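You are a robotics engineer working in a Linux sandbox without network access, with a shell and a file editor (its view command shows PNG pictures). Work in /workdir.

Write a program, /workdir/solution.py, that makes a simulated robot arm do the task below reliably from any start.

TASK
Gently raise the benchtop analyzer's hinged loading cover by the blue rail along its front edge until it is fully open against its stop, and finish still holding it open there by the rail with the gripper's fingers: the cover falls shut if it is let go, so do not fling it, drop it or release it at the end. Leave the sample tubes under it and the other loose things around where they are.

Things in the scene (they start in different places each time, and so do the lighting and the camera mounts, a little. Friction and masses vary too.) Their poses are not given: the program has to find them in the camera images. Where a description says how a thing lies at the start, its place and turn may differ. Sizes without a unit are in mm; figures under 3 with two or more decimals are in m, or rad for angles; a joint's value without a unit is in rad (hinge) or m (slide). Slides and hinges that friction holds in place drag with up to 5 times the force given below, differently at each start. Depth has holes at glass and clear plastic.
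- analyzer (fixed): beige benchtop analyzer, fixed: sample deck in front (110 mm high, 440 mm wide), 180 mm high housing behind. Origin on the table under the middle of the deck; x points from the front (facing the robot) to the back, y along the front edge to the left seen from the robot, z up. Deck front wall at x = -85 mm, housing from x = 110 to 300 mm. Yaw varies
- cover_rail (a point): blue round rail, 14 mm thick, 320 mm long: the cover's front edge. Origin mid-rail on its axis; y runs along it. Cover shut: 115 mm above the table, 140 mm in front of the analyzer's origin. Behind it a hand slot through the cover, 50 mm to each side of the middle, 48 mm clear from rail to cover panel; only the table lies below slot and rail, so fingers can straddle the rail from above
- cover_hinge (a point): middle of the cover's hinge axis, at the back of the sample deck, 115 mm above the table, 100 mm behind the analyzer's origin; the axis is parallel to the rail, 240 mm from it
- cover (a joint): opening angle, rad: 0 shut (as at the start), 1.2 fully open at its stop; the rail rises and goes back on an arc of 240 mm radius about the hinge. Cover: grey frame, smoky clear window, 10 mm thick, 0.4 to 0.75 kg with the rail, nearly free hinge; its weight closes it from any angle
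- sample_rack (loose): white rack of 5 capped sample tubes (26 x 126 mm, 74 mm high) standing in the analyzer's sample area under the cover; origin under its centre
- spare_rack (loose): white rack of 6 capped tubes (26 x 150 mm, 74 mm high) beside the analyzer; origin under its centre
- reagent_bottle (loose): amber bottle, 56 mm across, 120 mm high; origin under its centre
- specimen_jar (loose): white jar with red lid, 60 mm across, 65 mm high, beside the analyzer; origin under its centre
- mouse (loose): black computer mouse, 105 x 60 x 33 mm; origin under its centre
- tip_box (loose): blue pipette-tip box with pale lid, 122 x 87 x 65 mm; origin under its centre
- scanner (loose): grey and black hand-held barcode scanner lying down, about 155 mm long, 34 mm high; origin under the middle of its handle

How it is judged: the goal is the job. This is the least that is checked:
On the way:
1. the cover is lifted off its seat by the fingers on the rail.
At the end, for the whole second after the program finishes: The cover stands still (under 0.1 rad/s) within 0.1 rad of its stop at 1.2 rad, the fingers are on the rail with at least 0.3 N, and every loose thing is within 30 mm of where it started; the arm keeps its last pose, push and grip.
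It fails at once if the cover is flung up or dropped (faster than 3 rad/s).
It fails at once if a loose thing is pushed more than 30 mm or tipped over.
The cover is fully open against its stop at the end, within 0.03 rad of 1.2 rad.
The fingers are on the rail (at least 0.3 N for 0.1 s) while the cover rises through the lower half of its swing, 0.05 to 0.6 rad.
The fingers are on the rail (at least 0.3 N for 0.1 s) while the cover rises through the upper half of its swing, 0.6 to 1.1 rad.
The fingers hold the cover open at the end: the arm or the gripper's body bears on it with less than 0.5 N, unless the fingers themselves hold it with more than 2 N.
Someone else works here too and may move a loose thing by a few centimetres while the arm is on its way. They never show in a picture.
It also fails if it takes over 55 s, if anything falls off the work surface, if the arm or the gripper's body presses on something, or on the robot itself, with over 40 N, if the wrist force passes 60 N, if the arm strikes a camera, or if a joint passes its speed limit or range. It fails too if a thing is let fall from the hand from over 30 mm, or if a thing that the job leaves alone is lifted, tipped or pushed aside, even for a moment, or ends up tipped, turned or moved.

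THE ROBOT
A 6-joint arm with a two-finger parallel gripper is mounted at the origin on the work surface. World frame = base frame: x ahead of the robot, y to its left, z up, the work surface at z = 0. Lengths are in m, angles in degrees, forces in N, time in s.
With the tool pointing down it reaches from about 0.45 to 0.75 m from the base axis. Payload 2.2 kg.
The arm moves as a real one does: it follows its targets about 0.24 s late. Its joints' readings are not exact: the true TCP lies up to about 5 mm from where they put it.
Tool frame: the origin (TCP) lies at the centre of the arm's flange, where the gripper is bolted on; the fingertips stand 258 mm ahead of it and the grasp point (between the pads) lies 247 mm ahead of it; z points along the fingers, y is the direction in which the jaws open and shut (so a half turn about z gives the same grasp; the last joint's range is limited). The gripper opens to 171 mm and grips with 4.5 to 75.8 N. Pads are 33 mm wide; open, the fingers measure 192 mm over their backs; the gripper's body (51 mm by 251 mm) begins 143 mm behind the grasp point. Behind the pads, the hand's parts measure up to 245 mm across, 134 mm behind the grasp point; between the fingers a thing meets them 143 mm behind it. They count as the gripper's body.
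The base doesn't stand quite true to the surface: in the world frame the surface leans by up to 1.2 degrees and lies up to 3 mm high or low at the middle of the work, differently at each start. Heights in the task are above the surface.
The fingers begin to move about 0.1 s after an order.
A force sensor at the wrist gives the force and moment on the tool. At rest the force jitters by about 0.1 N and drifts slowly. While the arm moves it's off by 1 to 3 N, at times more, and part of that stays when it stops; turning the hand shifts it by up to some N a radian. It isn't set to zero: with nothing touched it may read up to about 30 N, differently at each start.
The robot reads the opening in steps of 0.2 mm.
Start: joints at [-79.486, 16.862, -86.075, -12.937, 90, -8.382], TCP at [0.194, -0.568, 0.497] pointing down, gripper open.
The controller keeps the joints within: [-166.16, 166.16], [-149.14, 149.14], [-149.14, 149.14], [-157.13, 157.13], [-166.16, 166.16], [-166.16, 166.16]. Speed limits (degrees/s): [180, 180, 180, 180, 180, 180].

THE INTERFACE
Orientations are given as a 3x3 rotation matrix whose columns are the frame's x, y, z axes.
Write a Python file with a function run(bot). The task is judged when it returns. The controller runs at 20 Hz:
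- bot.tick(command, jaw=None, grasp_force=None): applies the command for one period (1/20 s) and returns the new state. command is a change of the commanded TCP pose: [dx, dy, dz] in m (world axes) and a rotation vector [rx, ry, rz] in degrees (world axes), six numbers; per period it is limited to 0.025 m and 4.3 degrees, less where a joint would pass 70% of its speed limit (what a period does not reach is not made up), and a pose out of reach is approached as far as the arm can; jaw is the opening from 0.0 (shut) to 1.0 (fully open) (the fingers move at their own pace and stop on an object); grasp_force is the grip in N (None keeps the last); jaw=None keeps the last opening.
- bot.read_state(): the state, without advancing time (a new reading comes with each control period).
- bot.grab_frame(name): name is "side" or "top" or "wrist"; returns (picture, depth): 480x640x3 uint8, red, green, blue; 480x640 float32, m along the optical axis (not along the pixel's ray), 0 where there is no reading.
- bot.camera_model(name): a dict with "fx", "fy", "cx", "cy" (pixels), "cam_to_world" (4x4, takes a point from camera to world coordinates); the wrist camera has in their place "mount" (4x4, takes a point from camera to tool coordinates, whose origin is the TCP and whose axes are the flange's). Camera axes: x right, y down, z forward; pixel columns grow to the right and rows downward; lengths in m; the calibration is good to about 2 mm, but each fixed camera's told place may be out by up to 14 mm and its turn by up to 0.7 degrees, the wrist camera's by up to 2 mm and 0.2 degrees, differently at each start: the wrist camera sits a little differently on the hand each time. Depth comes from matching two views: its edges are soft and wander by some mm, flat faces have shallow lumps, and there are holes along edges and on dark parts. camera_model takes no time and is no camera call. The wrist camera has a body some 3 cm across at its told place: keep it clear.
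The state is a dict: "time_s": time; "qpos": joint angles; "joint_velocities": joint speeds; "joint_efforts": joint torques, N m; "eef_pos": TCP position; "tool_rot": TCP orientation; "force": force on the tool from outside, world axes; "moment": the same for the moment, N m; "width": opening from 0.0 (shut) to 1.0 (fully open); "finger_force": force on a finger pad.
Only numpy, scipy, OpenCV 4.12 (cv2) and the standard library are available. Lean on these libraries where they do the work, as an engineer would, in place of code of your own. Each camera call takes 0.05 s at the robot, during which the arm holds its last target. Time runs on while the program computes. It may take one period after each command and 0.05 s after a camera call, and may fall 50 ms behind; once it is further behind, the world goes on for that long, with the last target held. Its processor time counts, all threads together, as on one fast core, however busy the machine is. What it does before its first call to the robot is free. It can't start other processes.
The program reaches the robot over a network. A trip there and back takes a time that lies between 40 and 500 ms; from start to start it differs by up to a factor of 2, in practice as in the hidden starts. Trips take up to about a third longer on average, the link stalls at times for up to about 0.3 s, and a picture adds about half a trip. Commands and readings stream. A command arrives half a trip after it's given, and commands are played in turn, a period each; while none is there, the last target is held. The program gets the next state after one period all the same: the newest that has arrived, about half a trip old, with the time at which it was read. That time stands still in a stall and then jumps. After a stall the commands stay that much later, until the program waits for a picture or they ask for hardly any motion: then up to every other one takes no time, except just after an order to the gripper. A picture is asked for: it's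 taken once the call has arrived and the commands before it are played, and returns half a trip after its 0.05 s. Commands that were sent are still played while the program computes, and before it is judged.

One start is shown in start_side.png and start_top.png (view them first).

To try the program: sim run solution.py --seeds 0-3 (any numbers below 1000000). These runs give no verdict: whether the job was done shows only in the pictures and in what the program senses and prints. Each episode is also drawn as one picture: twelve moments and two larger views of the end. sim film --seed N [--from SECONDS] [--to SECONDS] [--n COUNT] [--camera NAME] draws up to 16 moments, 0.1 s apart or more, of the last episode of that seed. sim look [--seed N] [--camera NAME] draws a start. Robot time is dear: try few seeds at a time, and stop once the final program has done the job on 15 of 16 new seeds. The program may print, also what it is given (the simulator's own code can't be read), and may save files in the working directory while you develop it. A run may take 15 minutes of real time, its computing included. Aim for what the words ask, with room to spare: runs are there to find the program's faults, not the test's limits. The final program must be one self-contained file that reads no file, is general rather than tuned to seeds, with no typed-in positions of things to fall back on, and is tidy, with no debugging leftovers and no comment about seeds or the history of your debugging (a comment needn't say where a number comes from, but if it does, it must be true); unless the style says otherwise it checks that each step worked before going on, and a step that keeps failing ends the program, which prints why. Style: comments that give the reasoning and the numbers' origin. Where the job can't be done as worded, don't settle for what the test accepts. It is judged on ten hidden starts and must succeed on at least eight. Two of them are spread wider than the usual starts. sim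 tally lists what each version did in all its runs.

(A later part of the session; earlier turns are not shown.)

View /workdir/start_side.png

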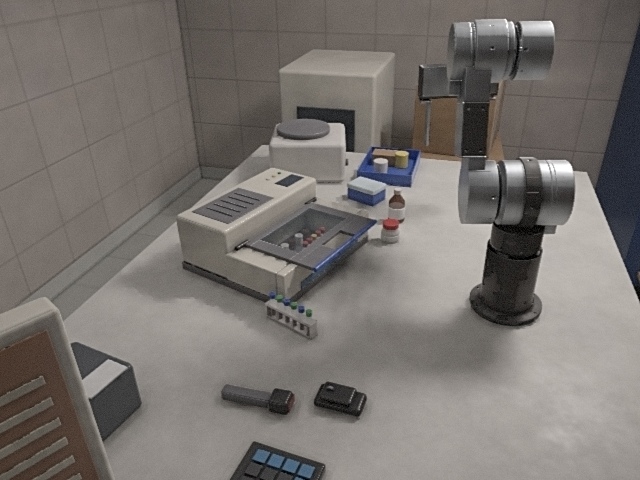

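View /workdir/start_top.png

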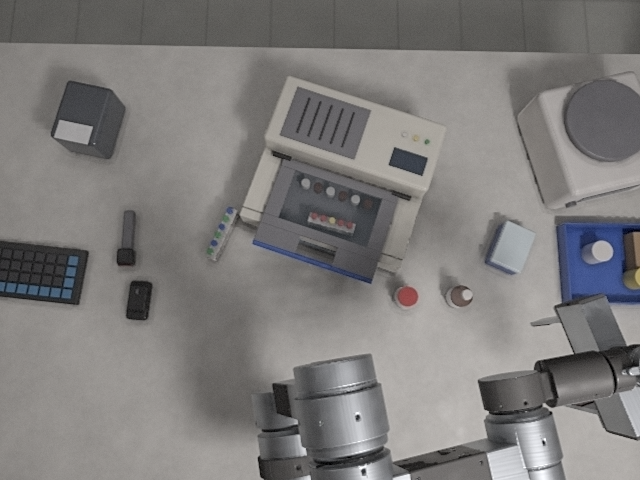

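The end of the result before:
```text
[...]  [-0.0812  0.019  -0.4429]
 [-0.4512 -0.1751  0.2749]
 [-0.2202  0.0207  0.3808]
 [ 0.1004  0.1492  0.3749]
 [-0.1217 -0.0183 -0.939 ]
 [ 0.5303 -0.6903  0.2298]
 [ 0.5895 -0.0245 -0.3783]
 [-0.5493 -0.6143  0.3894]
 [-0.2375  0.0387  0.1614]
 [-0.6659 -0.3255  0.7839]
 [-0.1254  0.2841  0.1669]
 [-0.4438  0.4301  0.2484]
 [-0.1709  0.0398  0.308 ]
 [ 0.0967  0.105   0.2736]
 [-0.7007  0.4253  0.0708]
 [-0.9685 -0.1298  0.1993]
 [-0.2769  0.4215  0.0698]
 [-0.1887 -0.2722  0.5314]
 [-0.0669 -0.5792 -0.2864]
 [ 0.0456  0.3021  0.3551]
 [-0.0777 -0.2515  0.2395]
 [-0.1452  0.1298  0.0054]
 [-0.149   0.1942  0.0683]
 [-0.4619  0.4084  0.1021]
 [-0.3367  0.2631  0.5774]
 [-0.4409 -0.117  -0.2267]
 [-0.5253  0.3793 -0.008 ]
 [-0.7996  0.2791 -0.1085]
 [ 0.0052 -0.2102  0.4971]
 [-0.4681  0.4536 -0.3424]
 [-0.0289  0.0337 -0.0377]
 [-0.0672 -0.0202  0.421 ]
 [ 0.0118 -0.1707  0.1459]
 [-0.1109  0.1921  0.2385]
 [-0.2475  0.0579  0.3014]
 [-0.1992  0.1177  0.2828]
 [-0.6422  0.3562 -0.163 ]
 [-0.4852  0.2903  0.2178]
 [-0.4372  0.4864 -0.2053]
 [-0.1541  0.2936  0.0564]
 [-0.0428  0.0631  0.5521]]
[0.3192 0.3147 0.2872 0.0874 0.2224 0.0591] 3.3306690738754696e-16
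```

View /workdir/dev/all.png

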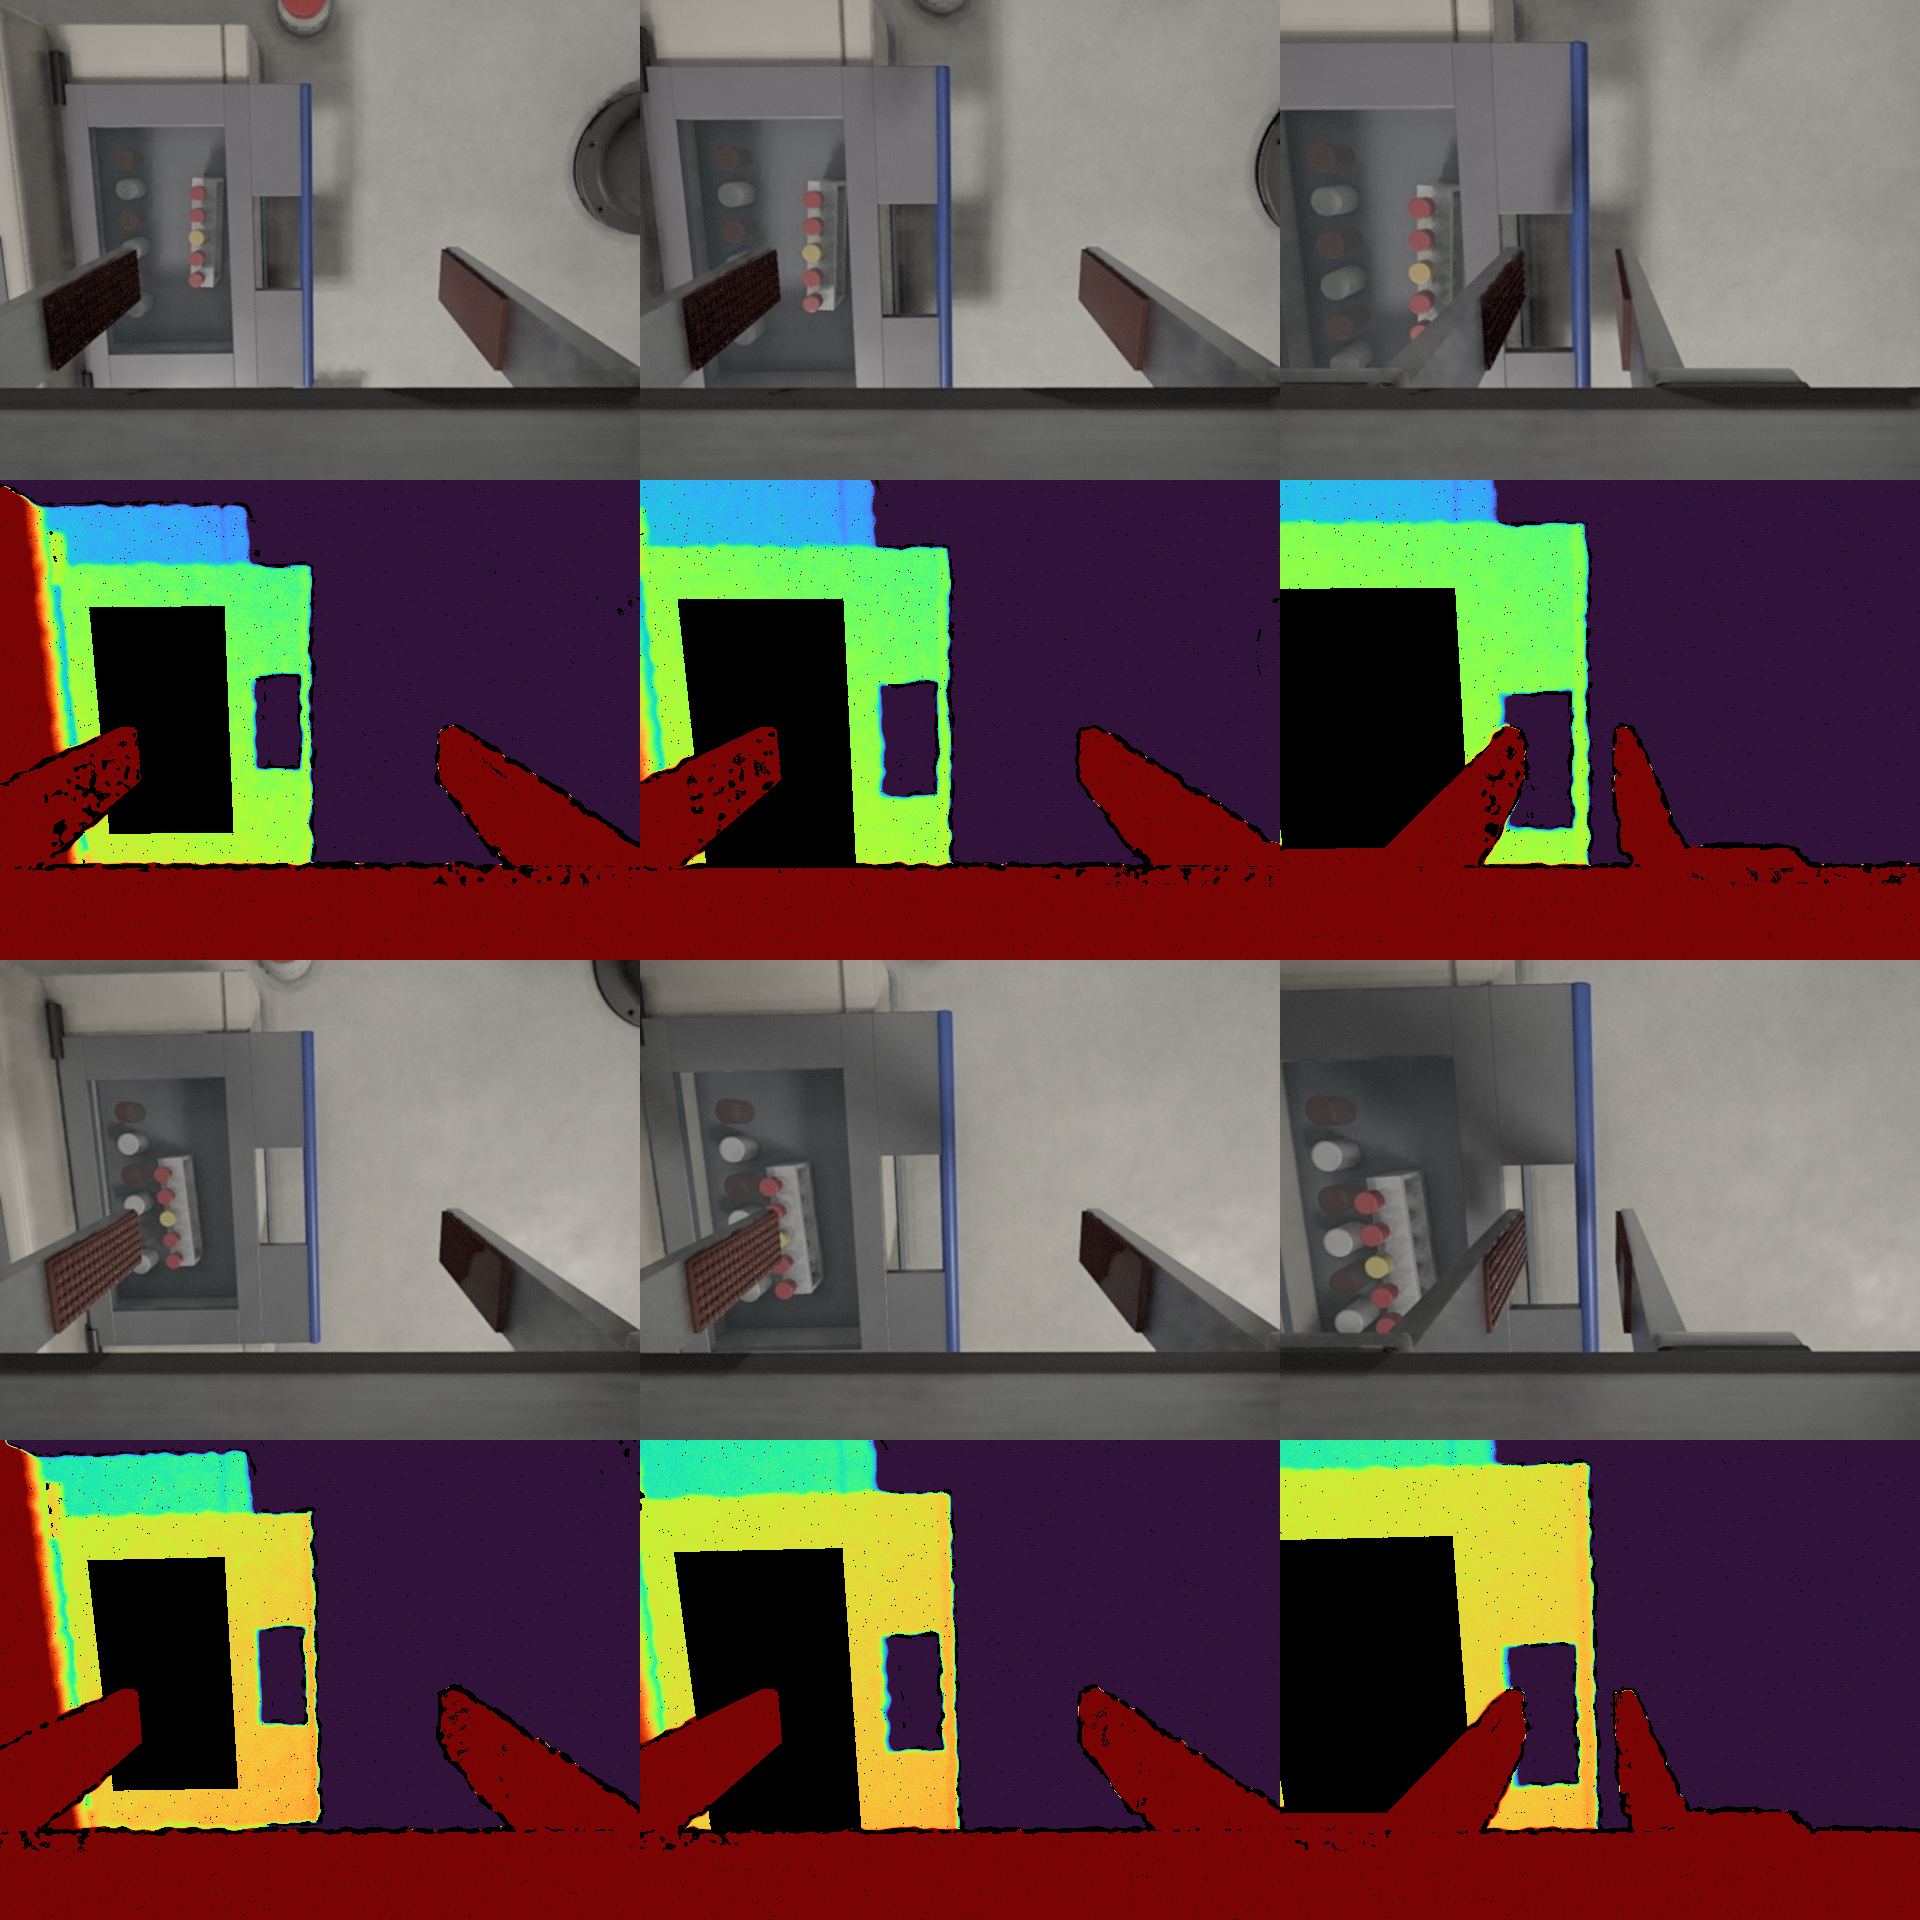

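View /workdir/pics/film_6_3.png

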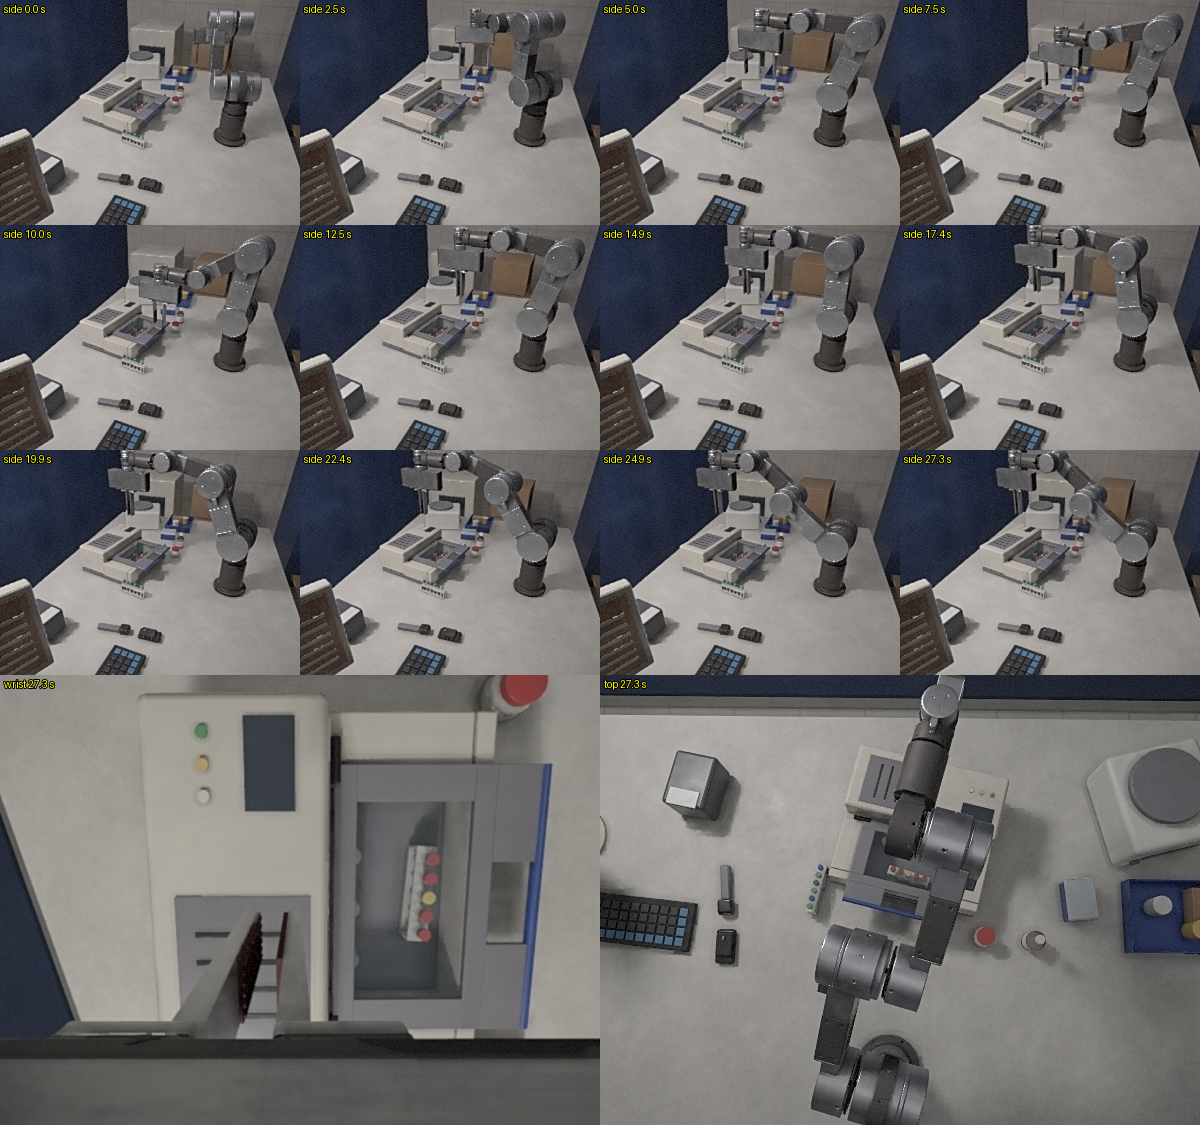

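```bash
cd /workdir; cat > solution.py <<'E'
"""Raise the analyzer's cover by its blue rail and hold it against its stop."""
import cv2
import numpy as np
from scipy.optimize import least_squares
from scipy.spatial.transform import Rotation

DT = 0.05
JAW_SPAN = 0.171
FINGERTIP = 0.258
RAIL_LENGTH = 0.320
RAIL_DIAMETER = 0.014
RAIL_HEIGHT = 0.115
COVER_THICKNESS = 0.010
ARC_RADIUS = 0.240
STOP_ANGLE = 1.2
RAIL_IN_HAND = FINGERTIP - 0.027
STRADDLE_OPENING = 0.052
GRIP = 25.0
UP = np.array([0.0, 0.0, 1.0])


class StepFailed(Exception):
    pass


def unit(v):
    return v / np.linalg.norm(v)


def ease(t):
    return t * t * (3 - 2 * t)


class Cover:
    def __init__(self, rail, along, up):
        self.rail = rail
        self.up = up
        along = unit(along - up * (along @ up))
        back = np.cross(along, up)
        sign = np.sign(back[:2] @ rail[:2])
        self.along, self.back = sign * along, sign * back

    def local(self, points):
        return (points - self.rail) @ np.c_[self.back, self.along, self.up]

    def outward(self, angle):
        return -np.cos(angle) * self.back + np.sin(angle) * self.up

    def tangent(self, angle):
        return np.sin(angle) * self.back + np.cos(angle) * self.up

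    def rail_at(self, angle):
        return self.rail + ARC_RADIUS * (self.back + self.outward(angle))

    def hand_rotation(self):
        return Rotation.from_matrix(np.c_[-self.along, -self.back, -self.up])

    def hand_above(self, height):
        return self.rail + (RAIL_IN_HAND + height) * self.up


class View:
    def __init__(self, bot, name):
        self.picture, self.depth = bot.grab_frame(name)
        self.model = bot.camera_model(name)
        if name == "wrist":
            state = bot.read_state()
            tool = np.eye(4)
            tool[:3, :3], tool[:3, 3] = state["tool_rot"], state["eef_pos"]
            pose = tool @ self.model["mount"]
        else:
            pose = self.model["cam_to_world"]
        self.rotation, self.origin = pose[:3, :3], pose[:3, 3]

    def rays(self, v, u):
        m = self.model
        return np.c_[(u - m["cx"]) / m["fx"], (v - m["cy"]) / m["fy"], np.ones(len(u))] @ self.rotation.T

    def on_plane(self, v, u, point, normal):
        rays = self.rays(v, u)
        return self.origin + rays * ((point - self.origin) @ normal / (rays @ normal))[:, None]

    def cloud(self, stride=4):
        v, u = (stride * i for i in np.nonzero(self.depth[::stride, ::stride] > 0))
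        return self.origin + self.rays(v, u) * self.depth[v, u][:, None]

    def blue_bars(self, point, normal):
        rgb = cv2.GaussianBlur(self.picture, (3, 3), 0).astype(np.float32)
        blueness = (rgb[..., 2] - rgb[..., 0]) / (rgb.sum(axis=2) + 20)
        for level in (0.12, 0.16, 0.08):
            count, labels, stats, _ = cv2.connectedComponentsWithStats((blueness > level).astype(np.uint8))
            for i in range(1, count):
                if not 150 < stats[i, cv2.CC_STAT_AREA] < 12000:
                    continue
                points = self.on_plane(*np.nonzero(labels == i), point, normal)
                mean = points.mean(axis=0)
                along, across = np.linalg.svd(points - mean, full_matrices=False)[2][:2]
                s = (points - mean) @ along
                if np.std((points - mean) @ across) < RAIL_DIAMETER / 2:
                    yield mean + along * (s.min() + s.max()) / 2, along, np.ptp(s)


def find_whole_rail(view, point, normal):
    for middle, along, length in view.blue_bars(point, normal):
        if abs(length - RAIL_LENGTH) < 0.03:
            return Cover(middle, along, normal)
    raise StepFailed("no blue bar of the rail's size in the picture")


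def fit_cover_plane(view, cover):
    p = cover.local(view.cloud())
    p = p[(p[:, 0] > 0.02) & (p[:, 0] < 0.2) & (abs(p[:, 1]) < 0.15) & (abs(p[:, 2]) < 0.03)]
    if len(p) < 300:
        raise StepFailed("the cover's frame is not seen behind the rail")
    design = np.c_[p[:, :2], np.ones(len(p))]
    fit = least_squares(lambda c: design @ c - p[:, 2], [0, 0, np.median(p[:, 2])],
                        jac=lambda c: design, loss="cauchy", f_scale=0.001)
    a, b, top = fit.x
    normal = unit(cover.up - a * cover.back - b * cover.along)
    return cover.rail + (top - COVER_THICKNESS / 2) * cover.up, normal


def survey(view, cover):
    return find_whole_rail(view, *fit_cover_plane(view, cover))


def refine(view, cover):
    point, normal = fit_cover_plane(view, cover)
    for middle, along, length in view.blue_bars(point, normal):
        rail = middle + along * ((cover.rail - middle) @ along)
        if length > RAIL_LENGTH / 2 and np.linalg.norm(rail - cover.rail) < 0.015:
            return Cover(rail, along, normal)
    raise StepFailed("the close view does not show the rail where the survey put it")


class Arm:
    def __init__(self, bot):
        self.bot = bot
        self.state = bot.read_state()
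        self.force_zero = np.zeros(3)
        self.adopt_reading()

    def adopt_reading(self):
        self.position = np.array(self.state["eef_pos"])
        self.rotation = Rotation.from_matrix(self.state["tool_rot"])

    @property
    def force(self):
        return self.state["force"] - self.force_zero

    def step(self, position=None, rotation=None, **gripper):
        position = self.position if position is None else position
        rotation = self.rotation if rotation is None else rotation
        turn = (rotation * self.rotation.inv()).as_rotvec(degrees=True)
        self.state = self.bot.tick(np.r_[position - self.position, turn], **gripper)
        self.position, self.rotation = position, rotation

    def wait(self, seconds):
        forces = []
        for _ in range(round(seconds / DT)):
            self.step()
            forces.append(self.force)
        return np.mean(forces, axis=0)

    def settle(self):
        self.wait(0.5)
        still, time = 0, self.state["time_s"]
        for _ in range(60):
            self.step()
            if self.state["time_s"] > time:
                time = self.state["time_s"]
                still = still + 1 if np.abs(self.state["joint_velocities"]).max() < 0.7 else 0
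            if still >= 4:
                return
        raise StepFailed("the arm does not come to rest")

    def move(self, position, rotation, seconds, swing=False):
        start, first = self.position, self.rotation
        turn = (rotation * first.inv()).as_rotvec()
        count = round(seconds / DT)
        for t in ease(np.arange(1, count + 1) / count):
            p = start + t * (position - start)
            if swing:
                a, b = complex(*start[:2]), complex(*position[:2])
                z = a * (b / a) ** t
                p[:2] = z.real, z.imag
            self.step(p, Rotation.from_rotvec(t * turn) * first)
        self.settle()


def run(bot):
    arm = Arm(bot)
    cover = find_whole_rail(View(bot, "top"), RAIL_HEIGHT * UP, UP)
    print(cover.rail, cover.back)
    arm.move(cover.hand_above(0.28), cover.hand_rotation(), 3.5, swing=True)
    arm.adopt_reading()
    cover = survey(View(bot, "wrist"), cover)
    print(cover.rail, cover.back, cover.up)
    arm.move(cover.hand_above(0.07), cover.hand_rotation(), 2.0)
    cover = refine(View(bot, "wrist"), cover)
    print(cover.rail, cover.back, cover.up)
    arm.step(jaw=STRADDLE_OPENING / JAW_SPAN, grasp_force=8.0)
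    arm.move(cover.hand_above(0.045), cover.hand_rotation(), 1.0)
    print(arm.state["width"])
    arm.move(cover.hand_above(0), cover.hand_rotation(), 1.5)
    arm.force_zero = arm.wait(0.3)
    arm.step(jaw=0.0)
    arm.wait(1.5)
    print("closed", arm.force, arm.state["width"] * JAW_SPAN)
    arm.step(grasp_force=GRIP)
    arm.wait(0.7)
    View(bot, "wrist")
    shift = np.zeros(3)
    angle = 0.0
    while angle < 1.26:
        speed = min(0.15, 0.02 + angle, max(0.0125, (1.16 - angle) * 1.0))
        angle += speed * DT
        f = arm.force
        t = cover.tangent(angle)
        shift += 0.0002 * DT * (f - t * (f @ t))
        arm.step(cover.rail_at(angle) + RAIL_IN_HAND * cover.up + shift)
        bot.note(angle, shift.copy(), f @ t, f @ cover.outward(angle), f @ cover.along)
        if -f @ t > 10 or np.linalg.norm(f) > 30:
            break
    for _ in range(50):
        arm.step()
        f = arm.force
        bot.note(angle, shift.copy(), f @ t, f @ cover.outward(angle), f @ cover.along)
E
cat > dev/wrap.py <<'E'
import numpy as np, pickle, time
class W:
    def __init__(s,b): s.b=b;s.log=[];s.pics=[];s.notes=[]
    def tick(s,c,**k):
        st=s.b.tick(c,**k);s.log.append((np.array(c),k,st));return st
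    def read_state(s): return s.b.read_state()
    def camera_model(s,n): return s.b.camera_model(n)
    def grab_frame(s,n):
        f=s.b.grab_frame(n);s.pics.append((n,f,s.b.camera_model(n),s.b.read_state()));return f
    def note(s,*a): s.notes.append((s.log[-1][2],a))
_run=run
def run(bot):
    w=W(bot)
    try: _run(w)
    finally:
        w.grab_frame('wrist');w.grab_frame('side')
        n='/workdir/dev/r_%d.pkl'%int(abs(w.log[0][2]['force'][0])*1e4)
        pickle.dump((w.log,w.pics,w.notes),open(n,'wb'));print(n)
E
cat solution.py dev/wrap.py > dev/try.py; sim run dev/try.py --seeds 0,1
```

```text
seed 0: ran (35.88 s)
  peaks (forces smoothed over 0.04 s; joint_speed as a share of its limit): {'wrist_N': 25.33, 'joint_speed': 0.29}
  printed:
    [0.50570635 0.03232569 0.115     ] [ 0.87593432 -0.48243038 -0.        ]
    [0.49726317 0.03925967 0.11740309] [ 0.88391523 -0.46752447 -0.01071191] [ 0.00321315 -0.01683374  0.99985314]
    [0.49742975 0.03917673 0.11708065] [ 0.8846214  -0.46620863 -0.00972066] [ 0.00236244 -0.01636493  0.99986329]
    0.30435771788589433
    closed [ 8.46036641 -2.07120258 -2.31314717] 0.012973136156807842
    /workdir/dev/r_62732.pkl
seed 1: ran (36.72 s)
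  peaks (forces smoothed over 0.04 s; joint_speed as a share of its limit): {'wrist_N': 19.76, 'joint_speed': 0.2}
  printed:
    [0.45313187 0.13576105 0.115     ] [ 0.88524138  0.46513191 -0.        ]
    [0.45813867 0.12483057 0.11072478] [ 0.88177217  0.47133297 -0.01797407] [ 0.02291158 -0.004739    0.99972626]
    [0.45822408 0.12484933 0.11218654] [ 0.88239267  0.47015865 -0.0182761 ] [ 0.02371301 -0.00564387  0.99970288]
    0.30435771788589433
    closed [-0.91740149 -0.3207494   0.52999963] 0.012973136156807842
    /workdir/dev/r_20583.pkl
seed 0 drawn, picture: /workdir/pics/film_8_0.png
seed 1 drawn, picture: /workdir/pics/film_8_1.png
2 run
```

```bash
cd /workdir; cat > dev/n.py <<'E'
import pickle,sys,numpy as np,cv2
np.set_printoptions(precision=1,suppress=True,linewidth=170)
rows=[]
for f in sys.argv[1:]:
    log,pics,notes=pickle.load(open(f,'rb'))
    k0=[i for i,l in enumerate(log) if l[1].get('jaw')==0][0]
    for c,k,s in log[k0:k0+45:3]: print('%.2f'%s['time_s'],s['force']-log[k0][2]['force'],'%.1f'%(s['width']*171),'%.1f'%s['finger_force'],(s['eef_pos']-log[k0][2]['eef_pos'])*1e3)
    for i,(s,a) in enumerate(notes):
        if i%8==0 or (i>len(notes)-80 and i%3==0): print('%.2f %.3f'%(s['time_s'],a[0]),a[1]*1e3,np.array(a[2:]),'%.1f %.1f'%(s['width']*171,s['finger_force']),s['eef_pos']*1e3)
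    rows.append(np.hstack([p[1][0][:,:,::-1] for p in pics[-3:]]))
cv2.imwrite('dev/all.png',np.vstack(rows))
E
python3 dev/n.py dev/r_62732.pkl dev/r_20583.pkl
```

View /workdir/dev/all.png

```text
12.38 [0. 0. 0.] 52.0 0.0 [0. 0. 0.]
12.53 [ 0.  -0.1  0.2] 52.0 0.0 [-0.  0. -0.]
12.68 [ 0.1 -0.1  0.2] 49.9 0.0 [-0. -0. -0.]
12.81 [0.3 0.3 0.3] 35.3 0.0 [-0.  0. -0.]
12.97 [12.9 -3.3 -3.2] 14.5 6.3 [ 0.4 -0.2  0.8]
13.12 [ 9.2 -2.5 -2.6] 13.0 8.0 [ 0.6 -0.3  1.4]
13.27 [ 8.1 -2.1 -1.7] 13.0 8.0 [ 0.6 -0.4  1.5]
13.39 [ 8.9 -2.4 -2.1] 13.0 8.0 [ 0.6 -0.4  1.5]
13.57 [ 8.3 -2.3 -2.2] 13.0 8.0 [ 0.6 -0.4  1.4]
13.72 [ 8.4 -2.3 -2.2] 13.0 8.0 [ 0.6 -0.4  1.4]
13.88 [ 8.5 -2.3 -2.1] 13.0 8.0 [ 0.6 -0.4  1.4]
14.03 [ 8.6 -2.3 -2.2] 13.0 8.0 [ 0.6 -0.4  1.4]
14.17 [ 8.4 -2.2 -2.1] 12.8 25.0 [ 0.6 -0.4  1.4]
14.32 [ 8.7 -2.3 -2.3] 12.8 25.0 [ 0.6 -0.4  1.4]
14.47 [ 8.5 -2.4 -2.1] 12.8 25.0 [ 0.6 -0.4  1.4]
15.03 0.001 [ 0.1 -0.  -0. ] [-2.3 -8.5  2. ] 12.8 25.0 [498.6  35.3 349.6]
15.43 0.011 [ 0.8 -0.2 -0. ] [-2.4 -8.3  1.9] 12.8 25.0 [498.6  35.3 349.6]
15.82 0.026 [ 1.4 -0.4 -0. ] [-2.9 -8.4  2. ] 12.8 25.0 [499.1  35.2 350.8]
16.23 0.048 [ 2.1 -0.6 -0.1] [-3.3 -7.7  1. ] 12.8 25.0 [499.6  35.2 353.6]
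16.62 0.080 [ 2.6 -0.8 -0.1] [-4.2 -7.4  1.4] 12.8 25.0 [500.1  34.9 357.9]
17.02 0.128 [ 3.2 -0.9 -0.2] [-3.9 -6.8  1.4] 12.8 25.0 [500.8  34.6 364. ]
17.43 0.188 [ 3.6 -1.1 -0.2] [-4.4 -5.6  1. ] 12.8 25.0 [502.1  33.8 374.2]
17.83 0.248 [ 3.6 -1.1 -0.2] [-5.   4.2 -2.5] 12.8 25.0 [504.2  32.5 388.1]
18.23 0.308 [ 3.1 -1.1 -0.1] [-5.2  6.4 -3.5] 12.8 25.0 [506.9  31.  401.9]
18.62 0.368 [ 2.6 -1.1  0.1] [-4.7  6.  -2.4] 12.8 25.0 [509.8  29.1 415.9]
19.02 0.428 [ 2.2 -1.   0.2] [-5.2  4.7 -1.4] 12.8 25.0 [513.5  26.8 430. ]
19.43 0.488 [ 1.9 -1.   0.4] [-5.   3.4 -1.2] 12.8 25.0 [518.   24.1 443.7]
19.83 0.548 [ 1.6 -0.9  0.5] [-4.9  3.1 -0.5] 12.8 25.0 [523.3  21.1 457.1]
20.23 0.608 [ 1.4 -0.9  0.7] [-4.7  4.2 -1. ] 12.8 25.4 [529.3  17.5 470.9]
20.61 0.668 [ 1.1 -0.8  0.9] [-4.8  4.4 -0.5] 12.8 25.5 [535.5  14.1 482.4]
21.02 0.728 [ 0.9 -0.7  1. ] [-4.   3.2 -0.4] 12.8 25.3 [543.1   9.8 494.8]
21.43 0.788 [ 0.8 -0.6  1.2] [-4.4  3.1  1.2] 12.8 25.3 [551.4   5.3 506.3]
21.83 0.848 [ 0.7 -0.4  1.4] [-4.4  4.2  1.9] 12.8 25.3 [560.1   0.7 516.9]
22.15 0.908 [ 0.7 -0.1  1.6] [-4.3  1.5  3. ] 12.8 25.2 [567.3  -3.2 524.9]
22.62 0.968 [0.8 0.1 1.7] [-4.1  1.4  4. ] 12.8 25.3 [576.9  -8.2 534.1]
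23.02 1.027 [0.9 0.4 1.6] [-4.5 -1.6  4.3] 12.8 25.2 [586. -13. 542.]
23.43 1.072 [1.1 0.7 1.7] [-3.8  0.6  3.9] 12.8 25.1 [596.8 -18.6 550.3]
23.81 1.102 [1.2 1.  1.8] [-3.3  2.2  3.4] 12.8 25.1 [605.9 -23.4 556.8]
24.06 1.121 [1.2 1.2 1.9] [-3.8  2.2  2.4] 12.8 25.1 [610.7 -25.8 559.6]
24.63 1.134 [1.2 1.3 2.1] [-3.4  0.1  1.2] 12.8 25.0 [617.6 -29.3 563.4]
25.03 1.143 [1.2 1.3 2.1] [-2.9  0.6 -1.1] 12.8 25.1 [620.7 -30.8 565.1]
25.43 1.149 [1.1 1.2 2.1] [-3.2 -0.8 -2.9] 12.8 25.2 [622.9 -31.9 566.4]
25.83 1.154 [1.  0.9 2. ] [-3.2 -1.2 -4.3] 12.8 25.3 [624.3 -32.7 567.1]
26.23 1.159 [0.9 0.5 1.9] [-3.3 -1.7 -4.5] 12.8 25.4 [625.2 -33.3 567.7]
26.63 1.164 [0.7 0.2 1.8] [-3.1 -1.7 -4.6] 12.8 25.4 [626.1 -34.  568.2]
26.92 1.169 [ 0.6 -0.1  1.6] [-3.  -1.2 -4.1] 12.8 25.5 [626.7 -34.5 568.6]
27.43 1.174 [ 0.5 -0.4  1.6] [-3.5  0.2 -2.9] 12.8 25.3 [627.8 -35.4 569.2]
27.81 1.179 [ 0.4 -0.5  1.6] [-3.2  1.6 -1.1] 12.8 25.2 [628.6 -36.1 569.6]
28.22 1.184 [ 0.4 -0.5  1.8] [-3.2  2.8  1.1] 12.8 25.2 [629.6 -36.7 570.1]
28.42 1.189 [ 0.4 -0.3  2. ] [-3.2  2.4  3. ] 12.8 25.1 [630.  -37.  570.2]
29.03 1.194 [0.5 0.  2.1] [-3.3  2.2  4. ] 12.8 25.2 [631.5 -37.7 570.8]
29.43 1.199 [0.6 0.3 2.3] [-3.1  0.9  3.5] 12.8 25.1 [632.5 -38.1 571.3]
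29.82 1.204 [0.7 0.6 2.4] [-3.4  0.9  4.1] 12.8 25.2 [633.5 -38.5 571.7]
29.88 1.204 [0.7 0.6 2.4] [-3.6  0.8  4.4] 12.8 25.2 [633.7 -38.5 571.8]
30.02 1.206 [0.8 0.7 2.4] [-3.4  0.3  4.5] 12.8 25.2 [634.  -38.7 571.9]
30.15 1.208 [0.8 0.8 2.4] [-3.2  0.1  4.4] 12.8 25.3 [634.4 -38.8 572.1]
30.15 1.209 [0.8 0.9 2.4] [-3.2  0.1  4. ] 12.8 25.3 [634.4 -38.8 572.1]
30.33 1.210 [0.9 1.  2.4] [-3.2  0.1  4. ] 12.8 25.3 [634.9 -39.  572.3]
30.47 1.212 [0.9 1.1 2.4] [-2.6 -3.2  4.2] 12.8 25.3 [635.2 -39.1 572.5]
30.61 1.214 [1.  1.2 2.3] [-3.2 -2.   4.1] 12.8 25.3 [635.6 -39.2 572.7]
30.78 1.216 [1.1 1.3 2.2] [-3.1 -2.3  4.1] 12.8 25.4 [636.1 -39.4 572.9]
30.91 1.217 [1.2 1.4 2.2] [-3.8 -1.   3.6] 12.8 25.4 [636.4 -39.5 573. ]
31.02 1.219 [1.2 1.4 2.2] [-5.9 -0.7  2.9] 12.8 25.3 [636.6 -39.5 573. ]
31.07 1.219 [1.2 1.4 2.2] [-6.8  0.1  2.4] 12.8 25.3 [636.7 -39.5 573. ]
31.23 1.221 [1.2 1.5 2.2] [-9.2  2.6  1.2] 12.8 25.3 [637.  -39.5 573. ]
31.38 1.222 [1.2 1.5 2.3] [-13.1   6.2  -0.1] 12.8 25.2 [637.3 -39.5 573. ]
31.43 1.222 [1.2 1.5 2.3] [-13.9   6.8  -0.7] 12.8 25.2 [637.3 -39.5 573. ]
31.52 1.222 [1.2 1.5 2.3] [-15.5   8.2  -1.2] 12.8 25.1 [637.5 -39.5 573. ]
31.68 1.222 [1.2 1.5 2.3] [-18.1  10.7  -2.2] 12.8 25.1 [637.8 -39.6 573. ]
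31.82 1.222 [1.2 1.5 2.3] [-19.7  12.1  -2.8] 12.8 25.1 [638.  -39.6 573. ]
31.82 1.222 [1.2 1.5 2.3] [-19.7  12.1  -2.8] 12.8 25.1 [638.  -39.6 573. ]
32.13 1.222 [1.2 1.5 2.3] [-21.4  13.1  -3.4] 12.8 25.0 [638.2 -39.7 573. ]
32.21 1.222 [1.2 1.5 2.3] [-21.3  13.2  -3.4] 12.8 25.0 [638.2 -39.6 573. ]
32.28 1.222 [1.2 1.5 2.3] [-21.3  13.   -3.3] 12.8 25.0 [638.2 -39.6 573. ]
32.41 1.222 [1.2 1.5 2.3] [-21.6  13.4  -3.3] 12.8 25.0 [638.2 -39.7 573. ]
32.58 1.222 [1.2 1.5 2.3] [-21.5  13.2  -3.2] 12.8 25.0 [638.2 -39.6 573. ]
32.63 1.222 [1.2 1.5 2.3] [-21.3  13.   -3.5] 12.8 25.0 [638.2 -39.6 573. ]
32.73 1.222 [1.2 1.5 2.3] [-21.4  13.3  -3.5] 12.8 25.0 [638.2 -39.6 573. ]
32.88 1.222 [1.2 1.5 2.3] [-21.4  13.1  -3.5] 12.8 25.0 [638.2 -39.6 573. ]
33.03 1.222 [1.2 1.5 2.3] [-21.4  13.2  -3.6] 12.8 25.0 [638.3 -39.6 573. ]
33.18 1.222 [1.2 1.5 2.3] [-21.5  13.3  -3.3] 12.8 25.0 [638.3 -39.7 573. ]
33.33 1.222 [1.2 1.5 2.3] [-21.4  13.1  -3.4] 12.8 25.0 [638.3 -39.6 573. ]
33.42 1.222 [1.2 1.5 2.3] [-21.4  13.1  -3.5] 12.8 25.0 [638.3 -39.6 573. ]
33.48 1.222 [1.2 1.5 2.3] [-21.3  13.   -3.5] 12.8 25.0 [638.2 -39.6 573. ]
33.62 1.222 [1.2 1.5 2.3] [-21.7  13.2  -3.3] 12.8 25.0 [638.3 -39.6 573. ]
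33.76 1.222 [1.2 1.5 2.3] [-21.5  13.3  -3.4] 12.8 25.0 [638.2 -39.7 573. ]
12.80 [0. 0. 0.] 52.0 0.0 [0. 0. 0.]
12.96 [-0.2 -0.1 -0.1] 52.0 0.0 [ 0. -0. -0.]
13.12 [-0.  -0.1 -0.1] 52.0 0.0 [ 0. -0. -0.]
13.27 [-0.1  0.1 -0.3] 41.2 0.0 [-0. -0. -0.]
13.42 [-0.2 -0.  -0.1] 22.6 0.0 [ 0. -0. -0.]
13.54 [-0.9 -0.2  0.7] 13.0 8.0 [-0. -0. -0.]
13.68 [-0.8 -0.1  0.4] 13.0 8.0 [-0. -0. -0.]
13.87 [-0.6  0.   0.5] 13.0 8.0 [-0. -0. -0.]
14.01 [-0.8 -0.2  0.5] 13.0 8.0 [-0. -0. -0.]
14.15 [-0.8 -0.2  0.5] 13.0 8.0 [-0. -0. -0.]
14.32 [-1.1 -0.3  0.5] 13.0 8.0 [-0. -0. -0.]
14.47 [-1.  -0.1  0.5] 13.0 8.0 [-0. -0. -0.]
14.59 [-0.8 -0.2  0.5] 13.0 8.0 [-0. -0. -0.]
14.78 [-1.3 -0.3  0.9] 12.8 25.0 [-0. -0. -0.]
14.93 [-1.3 -0.5  1.1] 12.8 25.0 [-0. -0. -0.]
15.53 0.001 [-0. -0.  0.] [1.1 1.1 0.4] 12.8 25.0 [463.5 123.9 343.2]
15.96 0.011 [-0.1 -0.   0. ] [1.2 1.1 0.2] 12.8 25.0 [463.5 123.9 343.2]
16.35 0.026 [ 0.2 -0.  -0. ] [-4.  -5.7 -2.1] 12.8 25.0 [463.5 123.9 345.1]
16.73 0.048 [ 0.7  0.1 -0. ] [-4.6 -6.5 -2.3] 12.8 25.0 [463.7 123.9 347.9]
17.15 0.080 [ 1.2  0.2 -0.1] [-5.5 -6.5 -2. ] 12.8 25.0 [464.3 124.  352.5]
17.53 0.128 [ 1.7  0.3 -0.1] [-5.2 -5.4 -1.2] 12.8 25.0 [465.1 124.2 358.8]
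17.95 0.188 [ 1.9  0.4 -0.2] [-5.7  1.7  1.4] 12.8 25.0 [466.5 124.8 369.3]
18.33 0.248 [ 1.4  0.3 -0.1] [-5.7  6.6  2.9] 12.8 25.0 [468.6 125.7 382. ]
18.74 0.308 [0.8 0.3 0.1] [-5.9  6.3  2.3] 12.8 25.0 [471.1 127.  396. ]
19.16 0.368 [0.3 0.3 0.3] [-5.6  6.2  2.6] 12.8 25.0 [474.4 128.7 410.8]
19.55 0.428 [-0.1  0.3  0.4] [-5.7  3.8  2.1] 12.8 25.0 [478.3 130.7 424.5]
19.95 0.488 [-0.4  0.3  0.6] [-6.2  2.9  2.1] 12.8 25.0 [482.9 133.1 438. ]
20.35 0.548 [-0.7  0.3  0.7] [-5.8  3.5  2.3] 12.8 25.0 [488.3 135.9 451.3]
20.73 0.608 [-0.9  0.3  0.8] [-4.6  2.5  1.8] 12.8 25.0 [493.9 138.9 463.9]
21.14 0.668 [-1.2  0.4  1. ] [-5.2  5.3  2.3] 12.8 25.0 [500.9 142.5 476.5]
21.56 0.728 [-1.6  0.4  1.4] [-6.5  8.1  2.9] 12.8 25.0 [508.6 146.6 488.9]
21.95 0.788 [-2.2  0.3  2. ] [-5.7 10.7  3.1] 12.8 25.0 [516.4 150.7 500.3]
22.34 0.848 [-2.7  0.3  2.4] [-4.5  4.7  1.6] 12.8 25.7 [524.6 155.  510.9]
22.74 0.908 [-2.8  0.3  2.5] [-4.9  0.3  0. ] 12.8 25.3 [534.  159.8 521.2]
23.14 0.968 [-2.9  0.3  2.6] [-5.2  1.5  0.5] 12.8 25.3 [543.9 165.  530.9]
23.55 1.027 [-3.   0.3  2.8] [-4.9  1.7 -0. ] 12.8 25.1 [554.4 170.4 539.6]
23.95 1.072 [-3.1  0.2  3. ] [-4.3  2.8 -0.1] 12.8 25.1 [565.1 176.  547.5]
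24.36 1.102 [-3.2  0.1  3.3] [-3.6  2.6 -1.2] 12.8 25.1 [574.2 180.7 553.6]
24.75 1.121 [-3.2 -0.   3.4] [-3.6  2.8 -1.2] 12.8 25.3 [580.2 183.8 557.2]
25.12 1.134 [-3.1 -0.2  3.5] [-3.5  0.8 -2.6] 12.8 25.1 [584.1 185.8 559.3]
25.55 1.143 [-3.  -0.3  3.4] [-4.  -0.9 -2.7] 12.8 25.3 [587.2 187.4 561. ]
25.96 1.149 [-2.9 -0.5  3.3] [-3.6 -2.1 -2.2] 12.8 25.4 [589.2 188.3 562.1]
26.36 1.154 [-2.8 -0.6  3.2] [-3.6 -2.9 -1.6] 12.8 25.2 [590.5 188.9 562.8]
26.75 1.159 [-2.7 -0.6  3.1] [-4.  -0.3 -0. ] 12.8 25.2 [591.5 189.4 563.3]
27.15 1.164 [-2.7 -0.6  3.1] [-3.7  1.6  1.9] 12.8 25.2 [592.5 189.9 563.8]
27.55 1.169 [-2.9 -0.4  3.3] [-3.5  2.9  2.8] 12.8 25.1 [593.4 190.3 564.2]
27.94 1.174 [-3.1 -0.3  3.5] [-3.8  2.2  2.6] 12.8 25.1 [594.3 190.8 564.5]
28.34 1.179 [-3.2 -0.1  3.6] [-3.6  2.   3. ] 12.8 25.2 [595.2 191.4 564.9]
28.75 1.184 [-3.3  0.1  3.7] [-3.8 -0.4  2.4] 12.8 25.2 [596.1 192.  565.3]
29.15 1.189 [-3.4  0.2  3.6] [-3.6 -2.6  1.9] 12.8 25.4 [597.  192.5 565.7]
29.54 1.194 [-3.4  0.4  3.3] [-3.5 -4.1  0.8] 12.8 25.5 [597.9 193.2 566.2]
29.94 1.199 [-3.3  0.5  3. ] [-3.6 -4.3 -0.2] 12.8 25.5 [598.8 193.8 566.8]
30.32 1.204 [-3.2  0.5  2.8] [-3.4 -2.9 -1.2] 12.8 25.3 [599.8 194.4 567.3]
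30.56 1.206 [-3.1  0.4  2.7] [-3.3 -2.4 -2. ] 12.8 25.3 [600.4 194.7 567.6]
30.70 1.208 [-3.1  0.4  2.6] [-3.3 -1.5 -2.1] 12.8 25.2 [600.8 194.9 567.7]
30.76 1.209 [-3.1  0.4  2.6] [-3.4  0.  -1.8] 12.8 25.3 [600.9 195.  567.8]
30.86 1.210 [-3.   0.3  2.7] [-3.5  1.5 -2.2] 12.8 25.1 [601.2 195.2 567.9]
30.99 1.212 [-3.   0.2  2.7] [-3.6  2.5 -2.2] 12.8 25.1 [601.6 195.3 568. ]
31.15 1.214 [-3.   0.2  2.9] [-3.4  4.7 -2.3] 12.8 25.1 [602.  195.6 568.3]
31.30 1.216 [-3.   0.1  3. ] [-3.3  4.5 -2.1] 12.8 25.2 [602.4 195.7 568.4]
31.45 1.217 [-3.1 -0.   3.1] [-3.8  6.5 -1.8] 12.8 25.1 [602.7 195.9 568.5]
31.54 1.219 [-3.1 -0.1  3.2] [-5.3  5.9 -1.8] 12.8 25.1 [602.9 196.  568.5]
31.59 1.219 [-3.1 -0.1  3.3] [-5.5  6.  -1.7] 12.8 25.1 [603.  196.  568.5]
31.74 1.221 [-3.1 -0.2  3.5] [-7.6  7.2 -1.2] 12.8 25.1 [603.3 196.1 568.5]
31.91 1.223 [-3.2 -0.2  3.7] [-9.4  8.4 -0.6] 12.8 25.0 [603.6 196.2 568.5]
31.93 1.224 [-3.2 -0.2  3.8] [-10.2   8.7  -0.4] 12.8 25.0 [603.6 196.2 568.5]
32.06 1.224 [-3.2 -0.2  3.8] [-12.2   9.6  -0.4] 12.8 25.0 [603.8 196.3 568.5]
32.19 1.224 [-3.2 -0.2  3.8] [-13.6  10.3  -0.1] 12.8 25.0 [604.1 196.4 568.5]
32.35 1.224 [-3.2 -0.2  3.8] [-15.2  10.8   0.3] 12.8 25.0 [604.3 196.5 568.4]
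32.50 1.224 [-3.2 -0.2  3.8] [-16.3  10.9   0.5] 12.8 25.0 [604.6 196.6 568.5]
32.64 1.224 [-3.2 -0.2  3.8] [-16.4  11.    0.7] 12.8 25.0 [604.6 196.6 568.5]
32.73 1.224 [-3.2 -0.2  3.8] [-16.7  11.1   0.7] 12.8 25.0 [604.7 196.6 568.4]
32.79 1.224 [-3.2 -0.2  3.8] [-16.9  11.    0.7] 12.8 25.0 [604.7 196.6 568.5]
32.93 1.224 [-3.2 -0.2  3.8] [-16.7  11.1   0.5] 12.8 25.0 [604.7 196.6 568.4]
33.11 1.224 [-3.2 -0.2  3.8] [-16.6  11.2   0.5] 12.8 25.0 [604.7 196.6 568.5]
33.14 1.224 [-3.2 -0.2  3.8] [-16.9  11.1   0.7] 12.8 25.0 [604.7 196.6 568.5]
33.25 1.224 [-3.2 -0.2  3.8] [-16.7  11.    0.6] 12.8 25.0 [604.7 196.6 568.4]
33.37 1.224 [-3.2 -0.2  3.8] [-16.7  11.1   0.6] 12.8 25.0 [604.7 196.6 568.5]
33.55 1.224 [-3.2 -0.2  3.8] [-16.4  11.    0.8] 12.8 25.0 [604.7 196.6 568.4]
33.71 1.224 [-3.2 -0.2  3.8] [-16.7  11.    0.8] 12.8 25.0 [604.7 196.6 568.4]
33.86 1.224 [-3.2 -0.2  3.8] [-16.7  11.    0.7] 12.8 25.0 [604.7 196.6 568.4]
33.94 1.224 [-3.2 -0.2  3.8] [-16.8  10.8   0.8] 12.8 25.0 [604.7 196.6 568.4]
34.00 1.224 [-3.2 -0.2  3.8] [-16.6  11.1   0.6] 12.8 25.0 [604.7 196.6 568.5]
34.14 1.224 [-3.2 -0.2  3.8] [-16.6  11.1   0.5] 12.8 25.0 [604.7 196.6 568.5]
34.30 1.224 [-3.2 -0.2  3.8] [-16.9  11.1   0.6] 12.8 25.0 [604.7 196.6 568.5]
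34.34 1.224 [-3.2 -0.2  3.8] [-16.9  11.1   0.7] 12.8 25.0 [604.7 196.6 568.4]
34.46 1.224 [-3.2 -0.2  3.8] [-16.8  11.1   0.5] 12.8 25.0 [604.7 196.6 568.5]
```

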